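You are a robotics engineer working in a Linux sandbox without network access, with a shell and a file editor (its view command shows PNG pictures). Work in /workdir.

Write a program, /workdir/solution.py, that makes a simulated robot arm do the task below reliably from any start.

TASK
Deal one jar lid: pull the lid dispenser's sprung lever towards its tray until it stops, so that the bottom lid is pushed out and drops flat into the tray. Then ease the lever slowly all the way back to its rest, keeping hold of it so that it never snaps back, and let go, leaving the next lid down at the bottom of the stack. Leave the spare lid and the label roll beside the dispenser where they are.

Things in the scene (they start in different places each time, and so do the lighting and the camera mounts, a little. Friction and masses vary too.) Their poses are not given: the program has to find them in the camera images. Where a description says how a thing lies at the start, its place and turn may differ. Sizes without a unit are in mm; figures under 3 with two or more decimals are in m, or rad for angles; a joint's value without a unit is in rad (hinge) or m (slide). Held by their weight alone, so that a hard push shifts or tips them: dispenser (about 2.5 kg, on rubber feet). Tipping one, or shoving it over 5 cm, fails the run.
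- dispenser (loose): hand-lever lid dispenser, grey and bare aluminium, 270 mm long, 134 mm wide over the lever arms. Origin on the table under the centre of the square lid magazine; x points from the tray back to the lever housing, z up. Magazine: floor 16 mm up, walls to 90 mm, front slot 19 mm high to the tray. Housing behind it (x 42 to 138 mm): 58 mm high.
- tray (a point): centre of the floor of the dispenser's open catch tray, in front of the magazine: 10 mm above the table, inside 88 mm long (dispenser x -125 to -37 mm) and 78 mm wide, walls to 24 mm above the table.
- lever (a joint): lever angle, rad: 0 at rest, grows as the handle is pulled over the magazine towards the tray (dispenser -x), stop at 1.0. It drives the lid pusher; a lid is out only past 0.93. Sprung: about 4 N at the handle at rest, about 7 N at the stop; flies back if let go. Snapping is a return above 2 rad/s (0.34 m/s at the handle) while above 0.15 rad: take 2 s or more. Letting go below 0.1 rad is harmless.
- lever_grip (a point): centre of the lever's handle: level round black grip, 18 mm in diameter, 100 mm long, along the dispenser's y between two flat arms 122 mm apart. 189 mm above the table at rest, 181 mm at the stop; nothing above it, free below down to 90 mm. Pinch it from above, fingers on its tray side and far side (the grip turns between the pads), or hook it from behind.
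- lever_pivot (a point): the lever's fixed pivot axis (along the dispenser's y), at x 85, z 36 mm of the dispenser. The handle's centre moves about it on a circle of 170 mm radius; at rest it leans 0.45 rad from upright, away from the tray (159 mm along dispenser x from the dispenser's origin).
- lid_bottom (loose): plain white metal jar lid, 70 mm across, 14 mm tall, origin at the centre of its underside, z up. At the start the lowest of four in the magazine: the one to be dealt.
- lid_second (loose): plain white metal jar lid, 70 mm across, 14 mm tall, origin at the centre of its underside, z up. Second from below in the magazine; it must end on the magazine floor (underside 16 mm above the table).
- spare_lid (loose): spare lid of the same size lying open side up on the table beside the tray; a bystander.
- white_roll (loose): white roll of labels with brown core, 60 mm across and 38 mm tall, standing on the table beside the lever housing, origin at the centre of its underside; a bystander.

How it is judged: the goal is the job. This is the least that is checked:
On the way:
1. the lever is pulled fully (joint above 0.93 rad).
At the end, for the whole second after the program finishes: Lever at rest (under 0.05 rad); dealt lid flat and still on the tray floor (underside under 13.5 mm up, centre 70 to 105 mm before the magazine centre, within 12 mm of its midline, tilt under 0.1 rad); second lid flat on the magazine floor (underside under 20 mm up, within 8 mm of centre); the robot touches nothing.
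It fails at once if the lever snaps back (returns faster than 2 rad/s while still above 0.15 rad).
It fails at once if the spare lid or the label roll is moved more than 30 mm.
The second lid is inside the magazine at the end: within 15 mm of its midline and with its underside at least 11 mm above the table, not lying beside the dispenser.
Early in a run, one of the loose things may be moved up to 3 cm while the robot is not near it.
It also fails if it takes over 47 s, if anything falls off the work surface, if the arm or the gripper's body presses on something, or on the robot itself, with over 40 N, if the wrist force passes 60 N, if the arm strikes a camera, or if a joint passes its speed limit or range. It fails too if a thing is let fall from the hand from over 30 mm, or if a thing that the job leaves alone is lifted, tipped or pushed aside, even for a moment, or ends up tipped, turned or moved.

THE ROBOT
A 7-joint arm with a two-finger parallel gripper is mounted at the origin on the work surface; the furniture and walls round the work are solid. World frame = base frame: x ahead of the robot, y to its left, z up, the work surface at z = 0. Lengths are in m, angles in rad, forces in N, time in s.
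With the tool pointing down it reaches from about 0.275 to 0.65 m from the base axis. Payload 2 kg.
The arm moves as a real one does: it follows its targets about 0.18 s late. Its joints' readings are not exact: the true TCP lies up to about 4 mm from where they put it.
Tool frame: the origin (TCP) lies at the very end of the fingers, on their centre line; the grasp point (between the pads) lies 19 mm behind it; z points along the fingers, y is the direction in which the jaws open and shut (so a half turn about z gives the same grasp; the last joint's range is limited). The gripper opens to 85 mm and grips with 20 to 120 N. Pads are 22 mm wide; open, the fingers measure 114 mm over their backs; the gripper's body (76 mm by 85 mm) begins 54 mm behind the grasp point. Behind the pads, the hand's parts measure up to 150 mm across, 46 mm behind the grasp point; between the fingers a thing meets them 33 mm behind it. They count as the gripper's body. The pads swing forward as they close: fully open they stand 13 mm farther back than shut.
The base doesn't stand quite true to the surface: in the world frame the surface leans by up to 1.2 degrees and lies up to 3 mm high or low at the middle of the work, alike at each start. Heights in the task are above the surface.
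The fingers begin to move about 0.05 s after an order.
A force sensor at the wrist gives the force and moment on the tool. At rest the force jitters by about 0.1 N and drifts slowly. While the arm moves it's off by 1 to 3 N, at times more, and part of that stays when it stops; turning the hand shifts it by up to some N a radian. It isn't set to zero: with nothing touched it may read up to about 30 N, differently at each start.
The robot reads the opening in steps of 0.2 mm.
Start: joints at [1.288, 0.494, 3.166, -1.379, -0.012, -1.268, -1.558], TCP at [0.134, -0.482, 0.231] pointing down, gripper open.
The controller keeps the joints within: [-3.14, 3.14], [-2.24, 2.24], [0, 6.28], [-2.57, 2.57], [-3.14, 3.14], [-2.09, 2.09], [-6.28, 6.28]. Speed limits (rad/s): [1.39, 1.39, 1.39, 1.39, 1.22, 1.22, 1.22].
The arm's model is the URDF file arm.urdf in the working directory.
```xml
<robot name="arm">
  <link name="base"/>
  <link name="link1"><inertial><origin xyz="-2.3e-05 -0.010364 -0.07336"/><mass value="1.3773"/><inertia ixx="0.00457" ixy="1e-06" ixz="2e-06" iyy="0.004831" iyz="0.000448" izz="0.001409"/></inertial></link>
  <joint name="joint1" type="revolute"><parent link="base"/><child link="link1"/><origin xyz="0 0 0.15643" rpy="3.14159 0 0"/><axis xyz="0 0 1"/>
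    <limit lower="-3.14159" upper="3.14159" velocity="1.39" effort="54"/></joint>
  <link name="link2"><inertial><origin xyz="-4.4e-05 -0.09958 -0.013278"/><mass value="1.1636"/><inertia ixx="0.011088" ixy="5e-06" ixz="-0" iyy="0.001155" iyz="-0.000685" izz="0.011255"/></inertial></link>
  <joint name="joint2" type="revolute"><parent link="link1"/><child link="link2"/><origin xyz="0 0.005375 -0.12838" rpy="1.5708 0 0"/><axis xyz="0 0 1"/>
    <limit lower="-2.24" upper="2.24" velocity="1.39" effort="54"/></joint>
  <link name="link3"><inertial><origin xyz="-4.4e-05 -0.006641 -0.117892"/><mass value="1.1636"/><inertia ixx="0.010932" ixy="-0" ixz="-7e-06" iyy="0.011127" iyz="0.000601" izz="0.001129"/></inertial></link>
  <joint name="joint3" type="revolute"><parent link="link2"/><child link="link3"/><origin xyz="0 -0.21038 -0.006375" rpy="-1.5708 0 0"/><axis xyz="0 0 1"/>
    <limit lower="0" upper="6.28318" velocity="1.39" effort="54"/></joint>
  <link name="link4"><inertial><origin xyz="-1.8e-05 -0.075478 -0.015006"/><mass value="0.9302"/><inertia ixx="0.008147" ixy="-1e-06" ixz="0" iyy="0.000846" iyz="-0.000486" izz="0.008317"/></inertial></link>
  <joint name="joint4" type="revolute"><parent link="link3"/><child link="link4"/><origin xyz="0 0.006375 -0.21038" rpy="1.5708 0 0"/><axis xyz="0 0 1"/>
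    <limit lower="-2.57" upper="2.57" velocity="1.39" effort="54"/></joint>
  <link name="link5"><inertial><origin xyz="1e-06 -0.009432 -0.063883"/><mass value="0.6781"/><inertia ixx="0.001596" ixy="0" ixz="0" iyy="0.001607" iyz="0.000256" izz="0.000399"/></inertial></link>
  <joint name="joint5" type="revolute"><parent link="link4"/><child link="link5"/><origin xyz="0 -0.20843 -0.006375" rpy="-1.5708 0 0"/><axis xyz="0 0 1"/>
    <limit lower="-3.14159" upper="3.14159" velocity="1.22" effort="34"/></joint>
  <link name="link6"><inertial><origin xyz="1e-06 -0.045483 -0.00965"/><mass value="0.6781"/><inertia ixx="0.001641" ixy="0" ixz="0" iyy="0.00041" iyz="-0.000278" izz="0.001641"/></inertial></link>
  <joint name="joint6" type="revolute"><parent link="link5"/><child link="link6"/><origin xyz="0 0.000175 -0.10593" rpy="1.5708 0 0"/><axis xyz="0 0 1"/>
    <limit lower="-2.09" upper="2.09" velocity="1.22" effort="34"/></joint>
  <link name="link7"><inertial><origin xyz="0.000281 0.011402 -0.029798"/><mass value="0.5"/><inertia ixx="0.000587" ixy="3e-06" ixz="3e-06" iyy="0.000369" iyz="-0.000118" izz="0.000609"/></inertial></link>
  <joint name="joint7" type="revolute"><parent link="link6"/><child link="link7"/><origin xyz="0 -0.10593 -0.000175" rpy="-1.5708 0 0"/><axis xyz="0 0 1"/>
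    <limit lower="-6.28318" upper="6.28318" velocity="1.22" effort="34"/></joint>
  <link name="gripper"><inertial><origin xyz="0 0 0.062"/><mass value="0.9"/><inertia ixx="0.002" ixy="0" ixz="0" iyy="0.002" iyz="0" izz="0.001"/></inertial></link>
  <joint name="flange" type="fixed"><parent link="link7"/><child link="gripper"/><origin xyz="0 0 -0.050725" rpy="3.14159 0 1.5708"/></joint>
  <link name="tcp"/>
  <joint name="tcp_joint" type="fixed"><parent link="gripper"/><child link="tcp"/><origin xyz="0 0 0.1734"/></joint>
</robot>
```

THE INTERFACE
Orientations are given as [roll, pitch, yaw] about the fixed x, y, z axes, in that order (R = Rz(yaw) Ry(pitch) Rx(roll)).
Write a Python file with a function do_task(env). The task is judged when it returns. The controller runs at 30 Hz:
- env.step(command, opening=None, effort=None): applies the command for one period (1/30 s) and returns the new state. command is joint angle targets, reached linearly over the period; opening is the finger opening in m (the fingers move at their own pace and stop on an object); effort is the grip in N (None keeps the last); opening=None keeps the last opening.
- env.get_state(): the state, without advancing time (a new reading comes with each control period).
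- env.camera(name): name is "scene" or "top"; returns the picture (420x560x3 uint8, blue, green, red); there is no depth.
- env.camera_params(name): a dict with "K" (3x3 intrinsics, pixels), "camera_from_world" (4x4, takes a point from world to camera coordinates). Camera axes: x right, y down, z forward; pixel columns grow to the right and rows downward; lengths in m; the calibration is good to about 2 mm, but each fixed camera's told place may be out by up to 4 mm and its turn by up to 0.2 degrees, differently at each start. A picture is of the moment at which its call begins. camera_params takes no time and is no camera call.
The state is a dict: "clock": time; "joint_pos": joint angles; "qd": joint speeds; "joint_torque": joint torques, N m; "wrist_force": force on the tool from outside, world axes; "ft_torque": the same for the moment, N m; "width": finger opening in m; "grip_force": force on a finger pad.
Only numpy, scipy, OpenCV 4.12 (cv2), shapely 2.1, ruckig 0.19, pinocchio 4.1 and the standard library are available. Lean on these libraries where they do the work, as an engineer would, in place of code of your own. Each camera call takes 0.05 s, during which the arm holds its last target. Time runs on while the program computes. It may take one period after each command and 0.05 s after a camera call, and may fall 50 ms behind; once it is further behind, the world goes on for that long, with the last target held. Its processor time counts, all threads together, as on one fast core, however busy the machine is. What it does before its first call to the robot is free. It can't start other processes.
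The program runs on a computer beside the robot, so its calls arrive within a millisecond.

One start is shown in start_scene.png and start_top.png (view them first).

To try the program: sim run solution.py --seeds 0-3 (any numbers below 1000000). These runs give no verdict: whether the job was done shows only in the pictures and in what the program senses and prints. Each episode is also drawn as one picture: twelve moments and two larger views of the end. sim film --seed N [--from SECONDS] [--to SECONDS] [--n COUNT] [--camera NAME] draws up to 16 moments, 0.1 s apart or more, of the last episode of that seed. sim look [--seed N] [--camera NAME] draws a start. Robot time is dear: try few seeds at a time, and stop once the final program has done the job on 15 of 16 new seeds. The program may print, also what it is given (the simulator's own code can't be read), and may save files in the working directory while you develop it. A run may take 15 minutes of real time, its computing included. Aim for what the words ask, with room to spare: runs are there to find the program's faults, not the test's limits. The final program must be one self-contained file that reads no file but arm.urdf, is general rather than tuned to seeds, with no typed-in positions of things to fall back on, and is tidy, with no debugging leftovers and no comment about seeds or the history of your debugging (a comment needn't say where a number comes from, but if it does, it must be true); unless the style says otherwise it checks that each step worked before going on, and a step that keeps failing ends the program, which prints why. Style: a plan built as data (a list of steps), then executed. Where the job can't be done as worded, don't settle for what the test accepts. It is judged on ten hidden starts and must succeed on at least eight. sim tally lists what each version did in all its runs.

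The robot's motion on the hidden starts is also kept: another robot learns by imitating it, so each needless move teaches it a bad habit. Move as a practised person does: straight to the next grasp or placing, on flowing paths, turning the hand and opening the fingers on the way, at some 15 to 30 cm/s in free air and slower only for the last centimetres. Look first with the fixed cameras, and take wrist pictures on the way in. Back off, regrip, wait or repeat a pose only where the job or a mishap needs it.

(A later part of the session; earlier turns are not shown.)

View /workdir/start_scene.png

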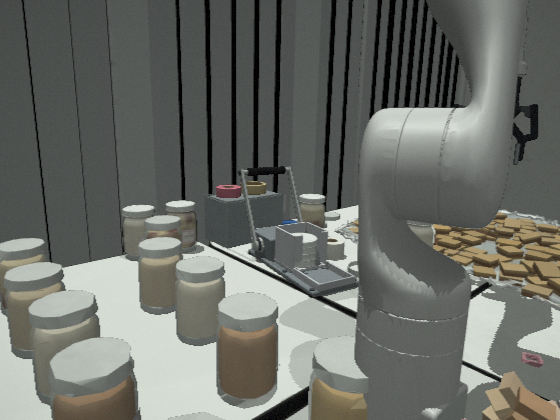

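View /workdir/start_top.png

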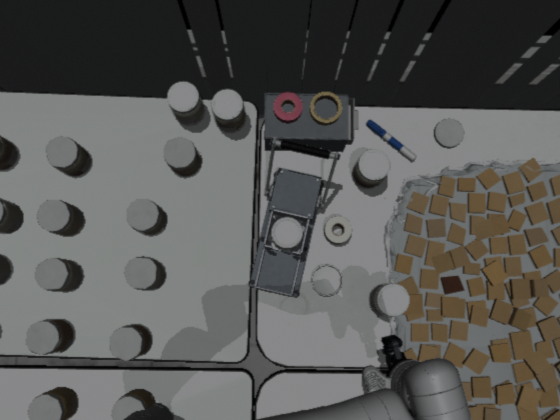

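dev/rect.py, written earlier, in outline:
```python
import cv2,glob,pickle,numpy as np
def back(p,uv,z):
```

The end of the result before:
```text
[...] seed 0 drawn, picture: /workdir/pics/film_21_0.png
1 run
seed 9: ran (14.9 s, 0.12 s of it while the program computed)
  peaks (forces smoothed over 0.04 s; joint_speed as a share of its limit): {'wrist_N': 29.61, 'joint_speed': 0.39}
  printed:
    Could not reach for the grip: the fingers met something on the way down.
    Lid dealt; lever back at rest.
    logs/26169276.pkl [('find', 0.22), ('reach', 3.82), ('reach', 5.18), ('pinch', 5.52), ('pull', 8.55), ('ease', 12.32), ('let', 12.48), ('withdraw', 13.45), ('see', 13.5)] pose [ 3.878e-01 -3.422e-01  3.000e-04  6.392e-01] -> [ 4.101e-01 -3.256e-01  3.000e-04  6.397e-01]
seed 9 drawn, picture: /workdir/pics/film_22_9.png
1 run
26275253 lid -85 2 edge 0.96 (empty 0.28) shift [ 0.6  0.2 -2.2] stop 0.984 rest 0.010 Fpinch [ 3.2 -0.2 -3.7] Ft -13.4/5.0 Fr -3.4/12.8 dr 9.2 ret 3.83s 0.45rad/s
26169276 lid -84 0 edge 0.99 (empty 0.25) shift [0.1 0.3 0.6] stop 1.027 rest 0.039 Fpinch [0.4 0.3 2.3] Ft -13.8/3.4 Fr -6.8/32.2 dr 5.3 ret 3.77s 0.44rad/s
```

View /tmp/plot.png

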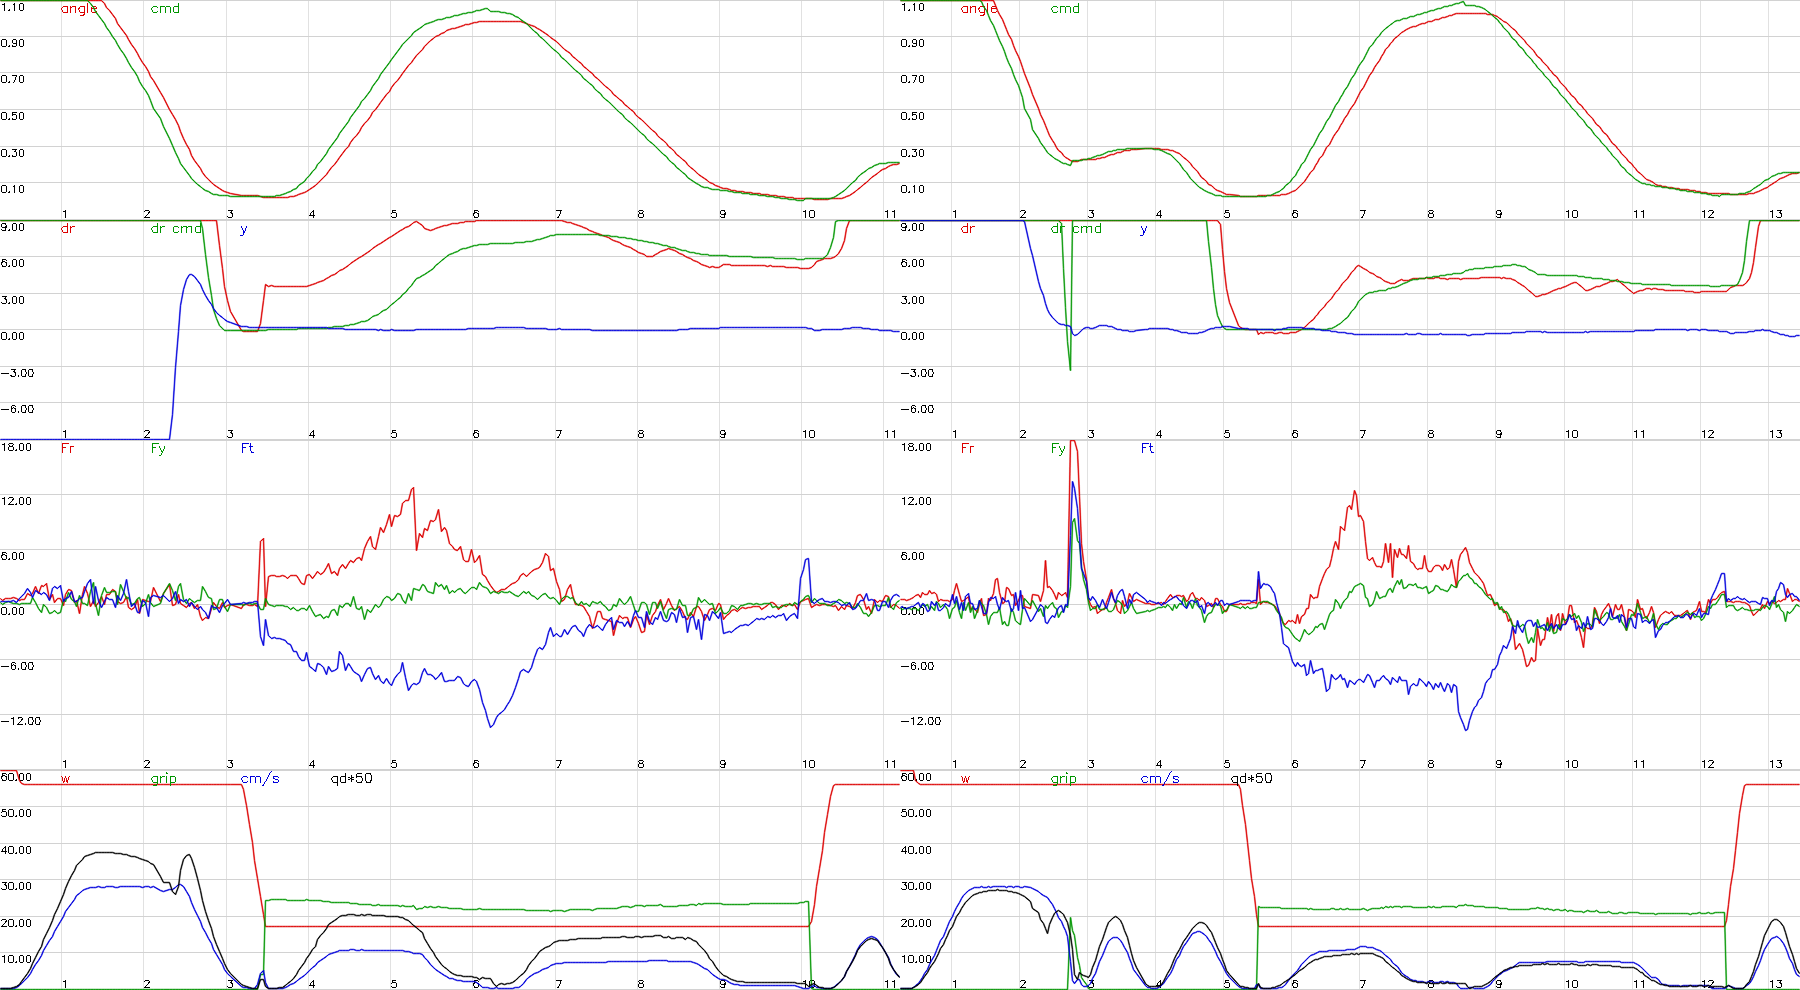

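```bash
cd /workdir; cat solution.py; awk 'length>100' solution.py
```

```text
"""Deal one jar lid from a hand-lever dispenser.

The dispenser is found by fitting its outline in both fixed cameras. The hand
pinches the lever's grip from above, follows the lever's arc until it feels the
stop, eases back until it feels the rest, and lets go. PLAN lists the steps.
"""
from dataclasses import dataclass
from typing import Callable

import cv2
import numpy as np
import pinocchio as pin
import ruckig
from scipy.interpolate import BPoly, make_interp_spline
from scipy.optimize import least_squares

PERIOD = 1 / 30
CAMERA_TIME = 0.05

# The dispenser, in its own frame (m, rad).
PIVOT = np.array([0.085, 0.0, 0.036])
LEVER_RADIUS = 0.170
REST_LEAN = 0.45
STOP_ANGLE = 1.0
GRIP_RADIUS = 0.009
LID_RADIUS = 0.035
DEALT_LID_TOP = 0.024

# The hand and its motion (m, rad, s, N).
ARM_DELAY = 0.18
PAD_DEPTH = 0.022          # the grip rolls towards the fingertips as it is pulled: start deep
OPENING = 0.056
PINCH_FORCE = 20.0
PINCH_ANGLE = 0.025        # closing here draws the lever off its rest rather than into it
REACH = (0.275, 0.73)      # of the grasp point, with the hand tilted outwards
UPRIGHT_REACH = 0.58       # farther out the hand is tilted about the grip
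TRAVEL_SPEED = 0.28
LOOKS = (0.15, 0.12)       # distances short of the grip at which each camera looks again
DESCENT = 0.07             # the last part of the reach, in which a bump stops the hand
BUMP_FORCE = 10.0

# Working the lever (rad, rad/s, N).
PULL_SPEEDS = (0.65, 0.11)     # along the arc, and while feeling for the end of the travel
RETURN_SPEEDS = (0.45, 0.06)
FEEL_ZONE = 0.06           # an end of the travel is felt for within this of where it is expected
SPRING_SAG = 0.04          # how far the hand trails its target against the spring at the stop
SAFE_ANGLE = 0.1           # the lever may be let go below this
END_FORCE = 3.0            # rise in resistance that marks an end of the travel
JAM_FORCE = 18.0
YIELD_FORCE = 3.0          # the hand gives way to forces across the arc above this
YIELD_RATE = 0.001         # m/s per N


class StepFailed(Exception):
    """A step did not have the intended result."""


def require(condition, reason):
    if not condition:
        raise StepFailed(reason)


def lever_frame(angle):
    """Columns: along the lever, along the grip, and the direction of pulling."""
    s, c = np.sin(REST_LEAN - angle), np.cos(REST_LEAN - angle)
    return np.array([[s, 0.0, -c], [0.0, 1.0, 0.0], [c, 0.0, s]])


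def grip_centre(angle):
    return PIVOT + LEVER_RADIUS * lever_frame(angle)[:, 0]


def heading(pose):
    return pin.rpy.rpyToMatrix(0.0, 0.0, pose[3])


def place(pose, points):
    """Dispenser points in the world, for a dispenser pose (x, y, z, yaw)."""
    return points @ heading(pose).T + pose[:3]


# ---------------------------------------------------------------- vision

GRIP_X, _, GRIP_Z = 1000 * grip_centre(0.0)

# Straight features (kind, cameras, from, to; mm). A "rim" is a thin bright line, a
# "bar" is the black grip, and an "edge" has the darker dispenser on its left.
LINES = [
    ("bar", "top scene", (GRIP_X, -48, GRIP_Z), (GRIP_X, 48, GRIP_Z)),
    ("rim", "top scene", (-122, 40, 24), (-48, 40, 24)),
    ("rim", "top scene", (-122, -40, 24), (-48, -40, 24)),
    ("rim", "scene", (-126, -36, 24), (-126, 36, 24)),
    ("rim", "top scene", (-35, 39.5, 90), (35, 39.5, 90)),
    ("rim", "top scene", (-35, -39.5, 90), (35, -39.5, 90)),
    ("rim", "top scene", (39.5, -35, 90), (39.5, 35, 90)),
    ("edge", "top", (-112, -55, 8), (55, -55, 8)),
    ("edge", "top", (55, 55, 8), (-112, 55, 8)),
    ("edge", "top", (138, -40, 58), (138, 40, 58)),
    ("edge", "top", (-130, 45, 8), (-130, -45, 8)),
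    ("edge", "scene", (100, 55, 3), (-112, 55, 3)),
]

# Seen from above: (brighter point, darker point; mm), and the log contrast expected.
CONTRASTS = [pair for side in (-1, 1) for pair in (
    ((20, 15 * side, 72), (65, 30 * side, 58), 0.25),
    ((-20, 15 * side, 72), (-70, 22 * side, 10), 0.25),
    ((-105, 66 * side, 0), (-105, 25 * side, 10), 0.25),
    ((-60, 66 * side, 0), (-60, 25 * side, 10), 0.25),
    ((-143, 25 * side, 0), (-112, 15 * side, 10), 0.25),
    ((-90, 10 * side, 10), (GRIP_X, 12 * side, GRIP_Z), 0.7),
    ((110, 30 * side, 58), (GRIP_X, 38 * side, GRIP_Z), 0.7),
    ((GRIP_X - 20, 25 * side, GRIP_Z), (GRIP_X, 25 * side, GRIP_Z), 0.7),
    ((GRIP_X + 20, 25 * side, GRIP_Z), (GRIP_X, 25 * side, GRIP_Z), 0.7),
)]

MIN_SUPPORT = 0.4          # share of the outline that must be seen to trust a pose
MIN_LID_SUPPORT = 0.6      # the same for the dealt lid
LINE_NOISE = 1.0           # px
CAMERA_ERROR = 1.3         # px, from the error in a camera's told pose
SURFACE_ERROR = 0.002      # m


class Camera:
    """A fixed camera, its latest picture, and the features it looks for."""

    def __init__(self, env, name):
        self.env, self.name = env, name
        params = env.camera_params(name)
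        intrinsics, extrinsics = np.array(params["K"]), np.array(params["camera_from_world"])
        self.matrix = intrinsics @ extrinsics[:3]
        self.focal = intrinsics[0, 0]
        self.eye = np.linalg.inv(extrinsics)[:3, 3]
        self.shift = np.zeros(2)
        self.picture = None
        pieces, kinds = [], []
        for kind, cameras, a, b in LINES:
            if name in cameras:
                count = round(np.linalg.norm(np.subtract(b, a)) / 24)
                pieces.append(np.linspace(a, b, 6 * count).reshape(count, 6, 3) / 1000)
                kinds += [kind] * count
        self.pieces, self.kinds = np.concatenate(pieces), np.array(kinds)
        self.middles = self.pieces.mean(axis=1)

    def capture(self):
        grey = cv2.cvtColor(self.env.camera(self.name), cv2.COLOR_BGR2GRAY)
        self.picture = np.log(grey.astype(np.float32) + 12)

    def project(self, points):
        h = points @ self.matrix[:, :3].T + self.matrix[:, 3]
        return h[..., :2] / h[..., 2:] + self.shift

    def read(self, pixels):
        """Log brightness at an array of pixel positions."""
        grid = pixels.astype(np.float32).reshape(len(pixels), -1, 2)
        values = cv2.remap(self.picture, grid, None, cv2.INTER_LINEAR,
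                           borderMode=cv2.BORDER_REPLICATE)
        return values.reshape(pixels.shape[:-1])

    def scan(self, pose, span):
        """Each piece's normal, and its match (0 to 1) at sideways offsets up to `span` px."""
        step, margin = 0.25, 32
        points = place(pose, self.pieces)
        pixels = self.project(points)
        along = pixels[:, -1] - pixels[:, 0]
        normals = along[:, ::-1] * (-1, 1) / np.linalg.norm(along, axis=1)[:, None]
        count = round(span / step)
        wide = step * np.arange(-count - margin, count + margin + 1)
        profiles = self.read(pixels[:, :, None] + wide[:, None] * normals[:, None, None]).mean(1)

        def at(offset):
            columns = np.rint(np.reshape(offset, (-1, 1)) / step).astype(int).clip(-margin, margin)
            return profiles[np.arange(len(profiles))[:, None],
                            columns + margin + np.arange(2 * count + 1)]

        half = GRIP_RADIUS * self.focal / np.linalg.norm(points[:, 0] - self.eye, axis=1)
        sides = at(1.5), at(-1.5)
        contrast = {
            "rim": at(0) - 0.75 * np.maximum(*sides) - 0.25 * np.minimum(*sides),
            "edge": (at(0.75) - at(-0.75)) / 2,
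            "bar": np.minimum(at(half + 1) - at(half - 1), at(-half - 1) - at(1 - half)) / 2,
        }
        chosen = np.select([self.kinds[:, None] == k for k in contrast], list(contrast.values()))
        return wide[margin:-margin], normals, np.tanh(np.maximum(chosen, 0) / 0.1)

    def match(self, pose):
        """Where each piece is seen close to `pose`: pixels, normals and weights."""
        offsets, normals, scores = self.scan(pose, 2.0)
        best = offsets[scores.argmax(axis=1)]
        pixels = self.project(place(pose, self.middles)) + best[:, None] * normals
        return pixels, normals, scores.max(axis=1) * (np.abs(best) < offsets[-1])

    def support(self, pose):
        return self.scan(pose, 0.75)[2].max(axis=1).mean()


def rough_poses(top, count=6):
    """The likeliest poses with the grip in reach, by the pattern of light and dark."""
    cell, pad = 0.006, 52
    axis = np.arange(-REACH[1] - pad * cell, REACH[1] + pad * cell, cell)
    ground = np.stack(np.meshgrid(axis[axis > -pad * cell], axis, indexing="ij"), axis=-1)
    planes = {z: top.read(top.project(np.insert(ground, 2, z / 1000, axis=2)))
              for z in {point[2] for pair in CONTRASTS for point in pair[:2]}}
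    grips = ground[pad:-pad, pad:-pad]
    rows, columns = grips.shape[:2]
    radius = np.linalg.norm(grips, axis=2)
    in_reach = (radius > REACH[0]) & (radius < REACH[1])

    def seen(point, yaw):
        x, y = (point[0] - GRIP_X) / 1000 / cell, point[1] / 1000 / cell
        i = pad + round(x * np.cos(yaw) - y * np.sin(yaw))
        j = pad + round(x * np.sin(yaw) + y * np.cos(yaw))
        return planes[point[2]][i:i + rows, j:j + columns]

    found = []
    for yaw in np.arange(-np.pi, np.pi, 0.06):
        score = in_reach * sum(np.minimum(seen(bright, yaw) - seen(dark, yaw), full) / full
                               for bright, dark, full in CONTRASTS)
        best = np.unravel_index(score.argmax(), score.shape)
        origin = grips[best] - GRIP_X / 1000 * np.array([np.cos(yaw), np.sin(yaw)])
        found.append((score[best], np.array([*origin, 0.0, yaw])))
    return [pose for _, pose in sorted(found, key=lambda item: -item[0])[:count]]


def vote(cameras, pose, span, turn):
    """The best matching pose within `span` and `turn` of `pose`, and its score."""
    slides = np.arange(-span, span + 1e-6, 0.002)
    moves = np.stack(np.meshgrid(slides, slides, 0.0, np.arange(-turn, turn + 1e-6, 0.015)),
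                     axis=-1).reshape(-1, 4)
    total = 0.0
    for camera in cameras:
        offsets, normals, scores = camera.scan(pose, 30.0)
        pixels = [camera.project(place(pose + nudge, camera.middles))
                  for nudge in 0.001 * np.eye(5, 4, -1)]
        slopes = ((pixels[1:] - pixels[0]) * normals).sum(axis=2) / 0.001
        columns = np.rint((moves @ slopes - offsets[0]) / (offsets[1] - offsets[0])).astype(int)
        total += scores[np.arange(len(scores)), columns.clip(0, len(offsets) - 1)].mean(axis=1)
    return pose + moves[total.argmax()], total.max() / len(cameras)


def refine(cameras, pose, align=False):
    """Least-squares pose. With `align`, also the surface height and the cameras' shifts."""
    free = np.array([True, True, align, True] + [align] * 2 * len(cameras))
    spread = np.array([np.inf, np.inf, SURFACE_ERROR, np.inf] + [CAMERA_ERROR] * 2 * len(cameras))
    values = np.concatenate([pose] + [camera.shift for camera in cameras])

    def misfits(unknowns):
        values[free] = unknowns
        errors = []
        for camera, shift, (pixels, normals, _) in zip(cameras, values[4:].reshape(-1, 2), matches):
            camera.shift = shift.copy()
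            predicted = camera.project(place(values[:4], camera.middles))
            errors.append(((predicted - pixels) * normals).sum(axis=1) / LINE_NOISE)
        return np.concatenate(errors)

    for _ in range(3):
        matches = [camera.match(values[:4]) for camera in cameras]
        weights = np.concatenate([m[2] for m in matches]) / np.hypot(1, misfits(values[free]))
        fit = least_squares(lambda x: np.append(weights * misfits(x), x / spread[free]),
                            values[free], method="lm", max_nfev=30)
        misfits(fit.x)
    return values[:4]


def dealt_lid_support(top, pose):
    """The share of its edge seen, for the likeliest lid-sized bright disc in the tray."""
    centres = np.stack(np.meshgrid(np.arange(-0.1, -0.069, 0.001), np.arange(-0.008, 0.009, 0.001),
                                   DEALT_LID_TOP), axis=-1).reshape(-1, 1, 3)
    angles = np.linspace(0, 2 * np.pi, 48, endpoint=False)
    spokes = np.stack([np.cos(angles), np.sin(angles), 0 * angles], axis=1)
    inside, outside = (top.read(top.project(place(pose, centres + (LID_RADIUS + gap) * spokes)))
                       for gap in (-0.002, 0.002))
    return np.tanh((inside - outside) / 0.1).mean(axis=1).max()


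# ---------------------------------------------------------------- arm

def time_law(start, end, speed, acceleration, end_speed=0.0):
    """A jerk-limited move of one coordinate from standstill; it runs on at `end_speed`."""
    request = ruckig.InputParameter(1)
    request.current_position, request.target_position = [start], [end]
    request.target_velocity = [end_speed]
    request.max_velocity, request.max_acceleration = [speed], [acceleration]
    request.max_jerk = [5 * acceleration]
    trajectory = ruckig.Trajectory(1)
    ruckig.Ruckig(1).calculate(request, trajectory)
    return (lambda t: trajectory.at_time(t)[0][0]), trajectory.duration


def swoop(start, goal, back):
    """A curve that arches over and comes down against `back`: position at a distance; length."""
    lift = start + 0.4 * (goal - start) + (0.0, 0.0, 0.2 * np.hypot(*(goal - start)[:2]))
    height = min(0.14, 0.5 * np.linalg.norm(goal - start))
    controls = np.array([start, lift, goal + height * back, goal + 0.65 * height * back, goal])
    points = BPoly(controls[:, None], (0, 1))(np.linspace(0, 1, 200))
    lengths = np.append(0, np.linalg.norm(np.diff(points, axis=0), axis=1).cumsum())
    return make_interp_spline(lengths, points, k=1), lengths[-1]


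class Arm:
    """Cartesian control of the grasp point."""

    def __init__(self, env):
        self.env = env
        self.model = pin.buildModelFromUrdf("arm.urdf")
        tcp = self.model.frames[self.model.getFrameId("tcp")]
        offset = tcp.placement * pin.SE3(np.eye(3), np.array([0.0, 0.0, -PAD_DEPTH]))
        self.frame = self.model.addFrame(
            pin.Frame("grasp", tcp.parentJoint, offset, pin.FrameType.OP_FRAME))
        self.data = self.model.createData()
        self.state = env.get_state()
        self.posture = np.array(self.state["joint_pos"])
        self.command = self.posture.copy()
        self.commanded_at = self.clock

    def hand(self, joints=None):
        """The grasp frame at the given joints, or as measured."""
        joints = np.array(self.state["joint_pos"]) if joints is None else joints
        pin.framesForwardKinematics(self.model, self.data, joints)
        return self.data.oMf[self.frame].copy()

    def solve(self, position, rotation, joints):
        """Inverse kinematics from `joints`, keeping the elbow near its starting plane."""
        for _ in range(4):
            hand = self.hand(joints)
            error = np.append(position - hand.translation, pin.log3(rotation @ hand.rotation.T))
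            jacobian = pin.computeFrameJacobian(self.model, self.data, joints, self.frame,
                                                pin.LOCAL_WORLD_ALIGNED)
            inverse = jacobian.T @ np.linalg.inv(jacobian @ jacobian.T + 1e-5 * np.eye(6))
            drift = 0.02 * (self.posture - joints) * (np.arange(7) == 2)
            joints = joints + drift + inverse @ (error - jacobian @ drift)
        return joints.clip(self.model.lowerPositionLimit + 0.03,
                           self.model.upperPositionLimit - 0.03)

    def move(self, position, rotation, opening=None):
        """Command a pose for one period, within the joints' speed limits."""
        change = self.solve(position, rotation, self.command) - self.command
        interval = np.clip(self.clock - self.commanded_at, PERIOD, PERIOD + CAMERA_TIME)
        excess = np.abs(change / (0.8 * self.model.velocityLimit * interval)).max()
        self.command = self.command + change / max(excess, 1.0)
        self.hold(opening)

    def hold(self, opening=None):
        self.commanded_at = self.clock
        self.state = self.env.step(self.command, opening=opening, effort=PINCH_FORCE)

    def halt(self):
        """Drop the targets that the arm has yet to catch up with."""
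        self.command = np.array(self.state["joint_pos"])
        self.hold()

    def wait_for(self, condition, timeout, opening=None):
        deadline = self.clock + timeout
        while not condition() and self.clock < deadline:
            self.hold(opening)
        return condition()

    def distance_to(self, position):
        return np.linalg.norm(self.hand().translation - position)

    @property
    def clock(self):
        return self.env.get_state()["clock"]

    @property
    def force(self):
        return np.array(self.state["wrist_force"])

    @property
    def width(self):
        return self.state["width"]


# ---------------------------------------------------------------- the job

class Job:
    """What is known about the scene, and the actions and checks that PLAN is made of."""

    def __init__(self, env):
        self.arm = Arm(env)
        self.cameras = self.top, self.scene = Camera(env, "top"), Camera(env, "scene")
        self.pose = None             # of the dispenser
        self.rotation = None         # of the hand on the grip
        self.tare = None             # wrist force with nothing touched
        self.angle = PINCH_ANGLE     # lever angle commanded
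        self.give = np.zeros(3)      # how far the hand has yielded from the planned arc
        self.rest_angle = 0.0        # where the rest is expected, going by the stop
        self.end_felt = False

    def locate(self):
        for camera in self.cameras:
            camera.shift = np.zeros(2)
            camera.capture()
        pose, _ = max((vote([self.top], guess, 0.016, 0.09) for guess in rough_poses(self.top)),
                      key=lambda item: item[1])
        pose = refine([self.top], pose)
        aside, _ = vote([self.scene], pose, 0.024, 0.0)
        self.scene.shift = np.mean(self.scene.project(place(aside, self.scene.middles))
                                   - self.scene.project(place(pose, self.scene.middles)), axis=0)
        self.pose = refine(self.cameras, pose, align=True)

    def check_located(self):
        for camera in self.cameras:
            require(camera.support(self.pose) > MIN_SUPPORT,
                    f"the {camera.name} camera does not show the dispenser clearly")

    def update_pose(self):
        """Fit the latest pictures; True if the dispenser has been moved."""
        pose, _ = vote(self.cameras, self.pose, 0.036, 0.12)
        slide = place(pose, grip_centre(0.0)) - place(self.pose, grip_centre(0.0))
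        if np.linalg.norm(slide) < 0.004 and abs(pose[3] - self.pose[3]) < 0.02:
            return False
        pose = refine(self.cameras, vote(self.cameras, pose, 0.016, 0.06)[0])
        before, after = (np.mean([camera.support(p) for camera in self.cameras])
                         for p in (self.pose, pose))
        if after < before + 0.05:
            return False
        self.pose = pose
        return True

    def track(self):
        for camera in self.cameras:
            camera.capture()
        return self.update_pose()

    def grasp(self, near):
        """Where to pinch the grip, with the hand's turn closest to the rotation `near`."""
        position = place(self.pose, grip_centre(PINCH_ANGLE))
        tilt = np.clip(3.0 * (np.hypot(*position[:2]) - UPRIGHT_REACH), 0.0, 0.45)
        outwards = np.sign(heading(self.pose)[:, 0] @ position)
        frame = heading(self.pose) @ pin.rpy.rpyToMatrix(0.0, -outwards * tilt, 0.0)
        turns = [frame @ pin.rpy.rpyToMatrix(np.pi, 0.0, side * np.pi / 2) for side in (-1, 1)]
        return position, max(turns, key=lambda rotation: np.trace(rotation @ near.T))

    def reach(self):
        """Sweep over the lever and down astride its grip, following it if it is moved."""
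        arm = self.arm
        start = arm.hand(arm.command)
        goal, self.rotation = self.grasp(start.rotation)
        path, length = swoop(start.translation, goal, -self.rotation[:, 2])
        travelled, duration = time_law(0.0, length, TRAVEL_SPEED, 0.4)
        looks = list(zip(LOOKS, (self.scene, self.top))) if length > LOOKS[0] else []
        detour, turn = np.zeros(3), pin.log3(start.rotation.T @ self.rotation)
        free_force = arm.force
        arm.hold(OPENING)
        began, time = arm.clock, 0.0
        while time < duration:
            look = bool(looks) and length - travelled(time) < looks[0][0]
            time = arm.clock - began + PERIOD + look * CAMERA_TIME / 2
            distance = travelled(time)
            detour += 0.2 * (goal - path(length) - detour)
            turn += 0.2 * (pin.log3(start.rotation.T @ self.rotation) - turn)
            share = min(distance / (length - DESCENT / 2), 1.0)
            arm.move(path(distance) + detour, start.rotation @ pin.exp3(share * turn))
            if length - distance > DESCENT:
                free_force = free_force + 0.3 * (arm.force - free_force)
            elif np.linalg.norm(arm.force - free_force) > BUMP_FORCE:
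                arm.halt()
                raise StepFailed("the fingers met something on the way down")
            if look:
                looks.pop(0)[1].capture()
                if not looks and self.update_pose():
                    goal, self.rotation = self.grasp(self.rotation)

    def check_astride(self):
        require(not self.track(), "the dispenser has been moved")
        goal, _ = self.grasp(self.rotation)
        require(self.arm.wait_for(lambda: self.arm.distance_to(goal) < 0.003, 1.0),
                "the hand did not arrive at the grip")

    def holding(self):
        return abs(self.arm.width - 2 * GRIP_RADIUS) < 0.004

    def pinch(self):
        arm = self.arm
        self.tare = arm.force
        arm.wait_for(lambda: self.holding() and arm.state["grip_force"] > PINCH_FORCE / 2,
                     1.0, opening=0.0)

    def check_held(self):
        require(self.holding(), f"the fingers are {1000 * self.arm.width:.0f} mm apart")

    def lever_angle(self):
        """The lever's angle, going by the measured place of the hand."""
        hand = self.arm.hand().translation
        x, _, z = heading(self.pose).T @ (hand - self.pose[:3]) - self.give - PIVOT
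        return REST_LEAN - np.arctan2(x, z)

    def carry_grip(self, angle):
        self.angle = angle
        self.arm.move(place(self.pose, grip_centre(angle) + self.give), self.rotation)

    def swing(self, end, speed, feel_speed, sag=0.0):
        """Carry the grip along its arc until the end of the travel, near `end`, is felt."""
        arm = self.arm
        sense = 1.0 if end > STOP_ANGLE / 2 else -1.0
        angle_at, _ = time_law(self.angle, end + sag - sense * FEEL_ZONE / 2,
                               speed, 1.2, sense * feel_speed)
        self.end_felt = False
        began, resistances = arm.clock, []
        while self.holding() and sense * (self.angle - sag - end) < 2.5 * FEEL_ZONE:
            self.carry_grip(angle_at(arm.clock - began + PERIOD))
            angle = self.lever_angle()
            axes = lever_frame(angle)
            force = axes.T @ heading(self.pose).T @ (arm.force - self.tare)
            across = force[:2] - force[:2].clip(-YIELD_FORCE, YIELD_FORCE)
            self.give += axes[:, :2] @ across * YIELD_RATE * PERIOD
            resistances.append(-sense * force[2])
            self.end_felt = (sense * (end - angle) < FEEL_ZONE and
                             min(resistances[-2:]) > np.median(resistances[-20:]) + END_FORCE)
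            if self.end_felt or resistances[-1] > JAM_FORCE:
                self.carry_grip(self.angle - sense * feel_speed * ARM_DELAY)
                break

    def pull(self):
        self.swing(STOP_ANGLE, *PULL_SPEEDS, sag=SPRING_SAG)
        if self.end_felt:
            self.rest_angle = self.lever_angle() - STOP_ANGLE

    def ease_back(self):
        self.swing(max(self.rest_angle, 0.0), *RETURN_SPEEDS)

    def check_end_felt(self):
        self.check_held()
        require(self.end_felt, f"its end was not felt; it is at {self.lever_angle():.2f} rad")

    def let_go(self):
        self.arm.wait_for(lambda: self.arm.width > OPENING / 2, 1.0, opening=OPENING)

    def check_open(self):
        require(self.arm.width > OPENING / 2, "the fingers did not open")

    def withdraw(self):
        arm = self.arm
        start = arm.hand(arm.command)
        distance, duration = time_law(0.0, DESCENT, TRAVEL_SPEED, 0.6)
        for time in np.arange(PERIOD, duration + PERIOD, PERIOD):
            arm.move(start.translation - distance(time) * start.rotation[:, 2], start.rotation)

    def check_clear(self):
        goal = self.arm.hand(self.arm.command).translation
        require(self.arm.wait_for(lambda: self.arm.distance_to(goal) < 0.003, 1.0),
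                "the hand is caught on something")

    def back_off(self):
        """Let go and withdraw, unless that would let the lever fly back."""
        if not self.holding() or self.lever_angle() < SAFE_ANGLE:
            self.let_go()
            self.withdraw()

    def look_at_tray(self):
        self.top.capture()

    def check_dealt(self):
        require(dealt_lid_support(self.top, self.pose) > MIN_LID_SUPPORT,
                "no lid shows in the tray")


@dataclass(frozen=True)
class Step:
    name: str
    action: Callable
    check: Callable
    tries: int = 1
    undo: tuple = ()       # actions that make things safe after a failure
    back: int = 0          # how many steps to go back for the next try


PLAN = [
    Step("find the dispenser", Job.locate, Job.check_located, tries=3),
    Step("reach for the grip", Job.reach, Job.check_astride,
         tries=3, undo=(Job.back_off, Job.track)),
    Step("pinch the grip", Job.pinch, Job.check_held,
         tries=3, undo=(Job.back_off, Job.track), back=1),
    Step("pull the lever to its stop", Job.pull, Job.check_end_felt,
         undo=(Job.ease_back, Job.back_off)),
    Step("ease the lever back to rest", Job.ease_back, Job.check_end_felt, undo=(Job.back_off,)),
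    Step("let go", Job.let_go, Job.check_open, tries=2),
    Step("withdraw", Job.withdraw, Job.check_clear),
    Step("see the dealt lid", Job.look_at_tray, Job.check_dealt, tries=2),
]


def run(job, step):
    """Do a step and check it; True if it worked."""
    try:
        step.action(job)
        step.check(job)
    except StepFailed as failure:
        print(f"Could not {step.name}: {failure}.")
        for action in step.undo:
            action(job)
        return False
    return True


def do_task(env):
    job = Job(env)
    tries_left = [step.tries for step in PLAN]
    index = 0
    while index < len(PLAN):
        if run(job, PLAN[index]):
            index += 1
            continue
        tries_left[index] -= 1
        if not tries_left[index]:
            print("Giving up.")
            return
        index -= PLAN[index].back
    print("Lid dealt; lever back at rest.")
```

```bash
cd /workdir; python - <<'E'
s=open('solution.py').read()
def rep(a,b):
    global s
    assert a in s,a
    s=s.replace(a,b)
rep('''def rough_poses(top, count=6):
    """The likeliest poses with the grip in reach, by the pattern of light and dark."""''','''def rough_poses(top):
    """A pose for each yaw, with the grip in reach, ranked by the pattern of light and dark."""''')
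rep("-item[0])[:count]]","-item[0])]")
rep('''        pose, _ = max((vote([self.top], guess, 0.016, 0.09) for guess in rough_poses(self.top)),
                      key=lambda item: item[1])
        pose = refine([self.top], pose)
''','''        pose = search(self.top)
        # Line the side view up with this pose, then fit both views together.
''')
rep('''def dealt_lid_support''','''def search(top):
    """The dispenser's pose from above: rough poses are tried in batches until one fits."""
    guesses, fits = rough_poses(top), []
    for first in range(0, len(guesses), 6):
        fits += [vote([top], guess, 0.016, 0.09) for guess in guesses[first:first + 6]]
        pose, score = max(fits, key=lambda fit: fit[1])
        if score > GOOD_SUPPORT:
            break
    return refine([top], pose)


def dealt_lid_support''')
rep('''MIN_LID_SUPPORT = 0.6      # the same for the dealt lid
''','''GOOD_SUPPORT = 0.55        # share that ends the search
MIN_LID_SUPPORT = 0.6      # share of the dealt lid's edge that must be seen
''')
rep("def move(self, position, rotation, opening=None):","def move(self, position, rotation):")
rep('''max(excess, 1.0)
        self.hold(opening)''','''max(excess, 1.0)
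        self.hold()''')
rep('''        slopes = ((''','''        # How far each piece moves sideways in the picture for a change of pose.
        slopes = ((''')
rep('''            time = arm.clock - began + PERIOD + look''','''            # The target is held during a picture, so it is set a little ahead first.
            time = arm.clock - began + PERIOD + look''')
rep('''    def scan(self, pose, span):
        """Each piece's normal, and its match (0 to 1) at sideways offsets up to `span` px."""''','''    def scan(self, pose, span):
        """Sideways offsets up to `span` px, the pieces' normals, and their matches (0 to 1)."""''')
rep('''    def support(self, pose):
''','''    def support(self, pose):
        """The share of the outline that is seen where `pose` puts it."""
''')
open('solution.py','w').write(s)
E
cat > dev/aug.py <<'E'
import sys;sys.path[:0]=['dev','.']
import solution as S,numpy as np,cv2
from rect import D
rng=np.random.default_rng(1)
class Env:
    def __init__(s,d,aug): s.d=d;s.aug=aug
    def get_state(s): return s.d['state']
    def camera(s,n):
        im=s.d[n].astype('f')
        if s.aug:
            m=np.ones(im.shape[:2],'f')
            for i in range(3): cv2.line(m,tuple(map(int,rng.uniform((180,90),(400,330)))),tuple(map(int,rng.uniform((180,90),(400,330)))),rng.uniform(.55,.8),int(rng.uniform(8,50)))
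            im=255*(im*m[...,None]*rng.uniform(.6,1.5)/255).clip(0,1)**rng.uniform(.8,1.25)+rng.normal(0,2,im.shape)
        return im.clip(0,255).astype('u1')
    def camera_params(s,n): return s.d[n+'_p']
G=S.grip_centre(0)
for d in D:
    j=S.Job(Env(d,0));j.locate();p=j.pose;e=[]
    for i in range(8):
        j=S.Job(Env(d,1));j.locate();j.check_located();e.append(np.linalg.norm(S.place(j.pose,G)-S.place(p,G))*1e3)
    print(np.round(e,1))
E
OMP_NUM_THREADS=1 python dev/aug.py; md5sum solution.py
```

```text
[0.4 0.2 0.2 0.1 0.7 0.3 0.1 0.1]
[0.5 0.2 0.2 0.2 0.1 0.1 0.4 0. ]
[1.  0.4 0.3 0.2 0.8 0.4 0.4 0.5]
[0.5 0.3 0.1 0.1 0.1 0.1 0.3 0.2]
664b6232d64f8028222cf55b103e8bf6  solution.py
Traceback (most recent call last):
  File "/workdir/dev/aug.py", line 20, in <module>
    j=S.Job(Env(d,1));j.locate();j.check_located();e.append(np.linalg.norm(S.place(j.pose,G)-S.place(p,G))*1e3)
                                 ~~~~~~~~~~~~~~~^^
  File "/workdir/solution.py", line 416, in check_located
    require(camera.support(self.pose) > MIN_SUPPORT,
    ~~~~~~~^^^^^^^^^^^^^^^^^^^^^^^^^^^^^^^^^^^^^^^^^
  File "/workdir/solution.py", line 60, in require
    raise StepFailed(reason)
solution.StepFailed: the top camera does not show the dispenser clearly
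```

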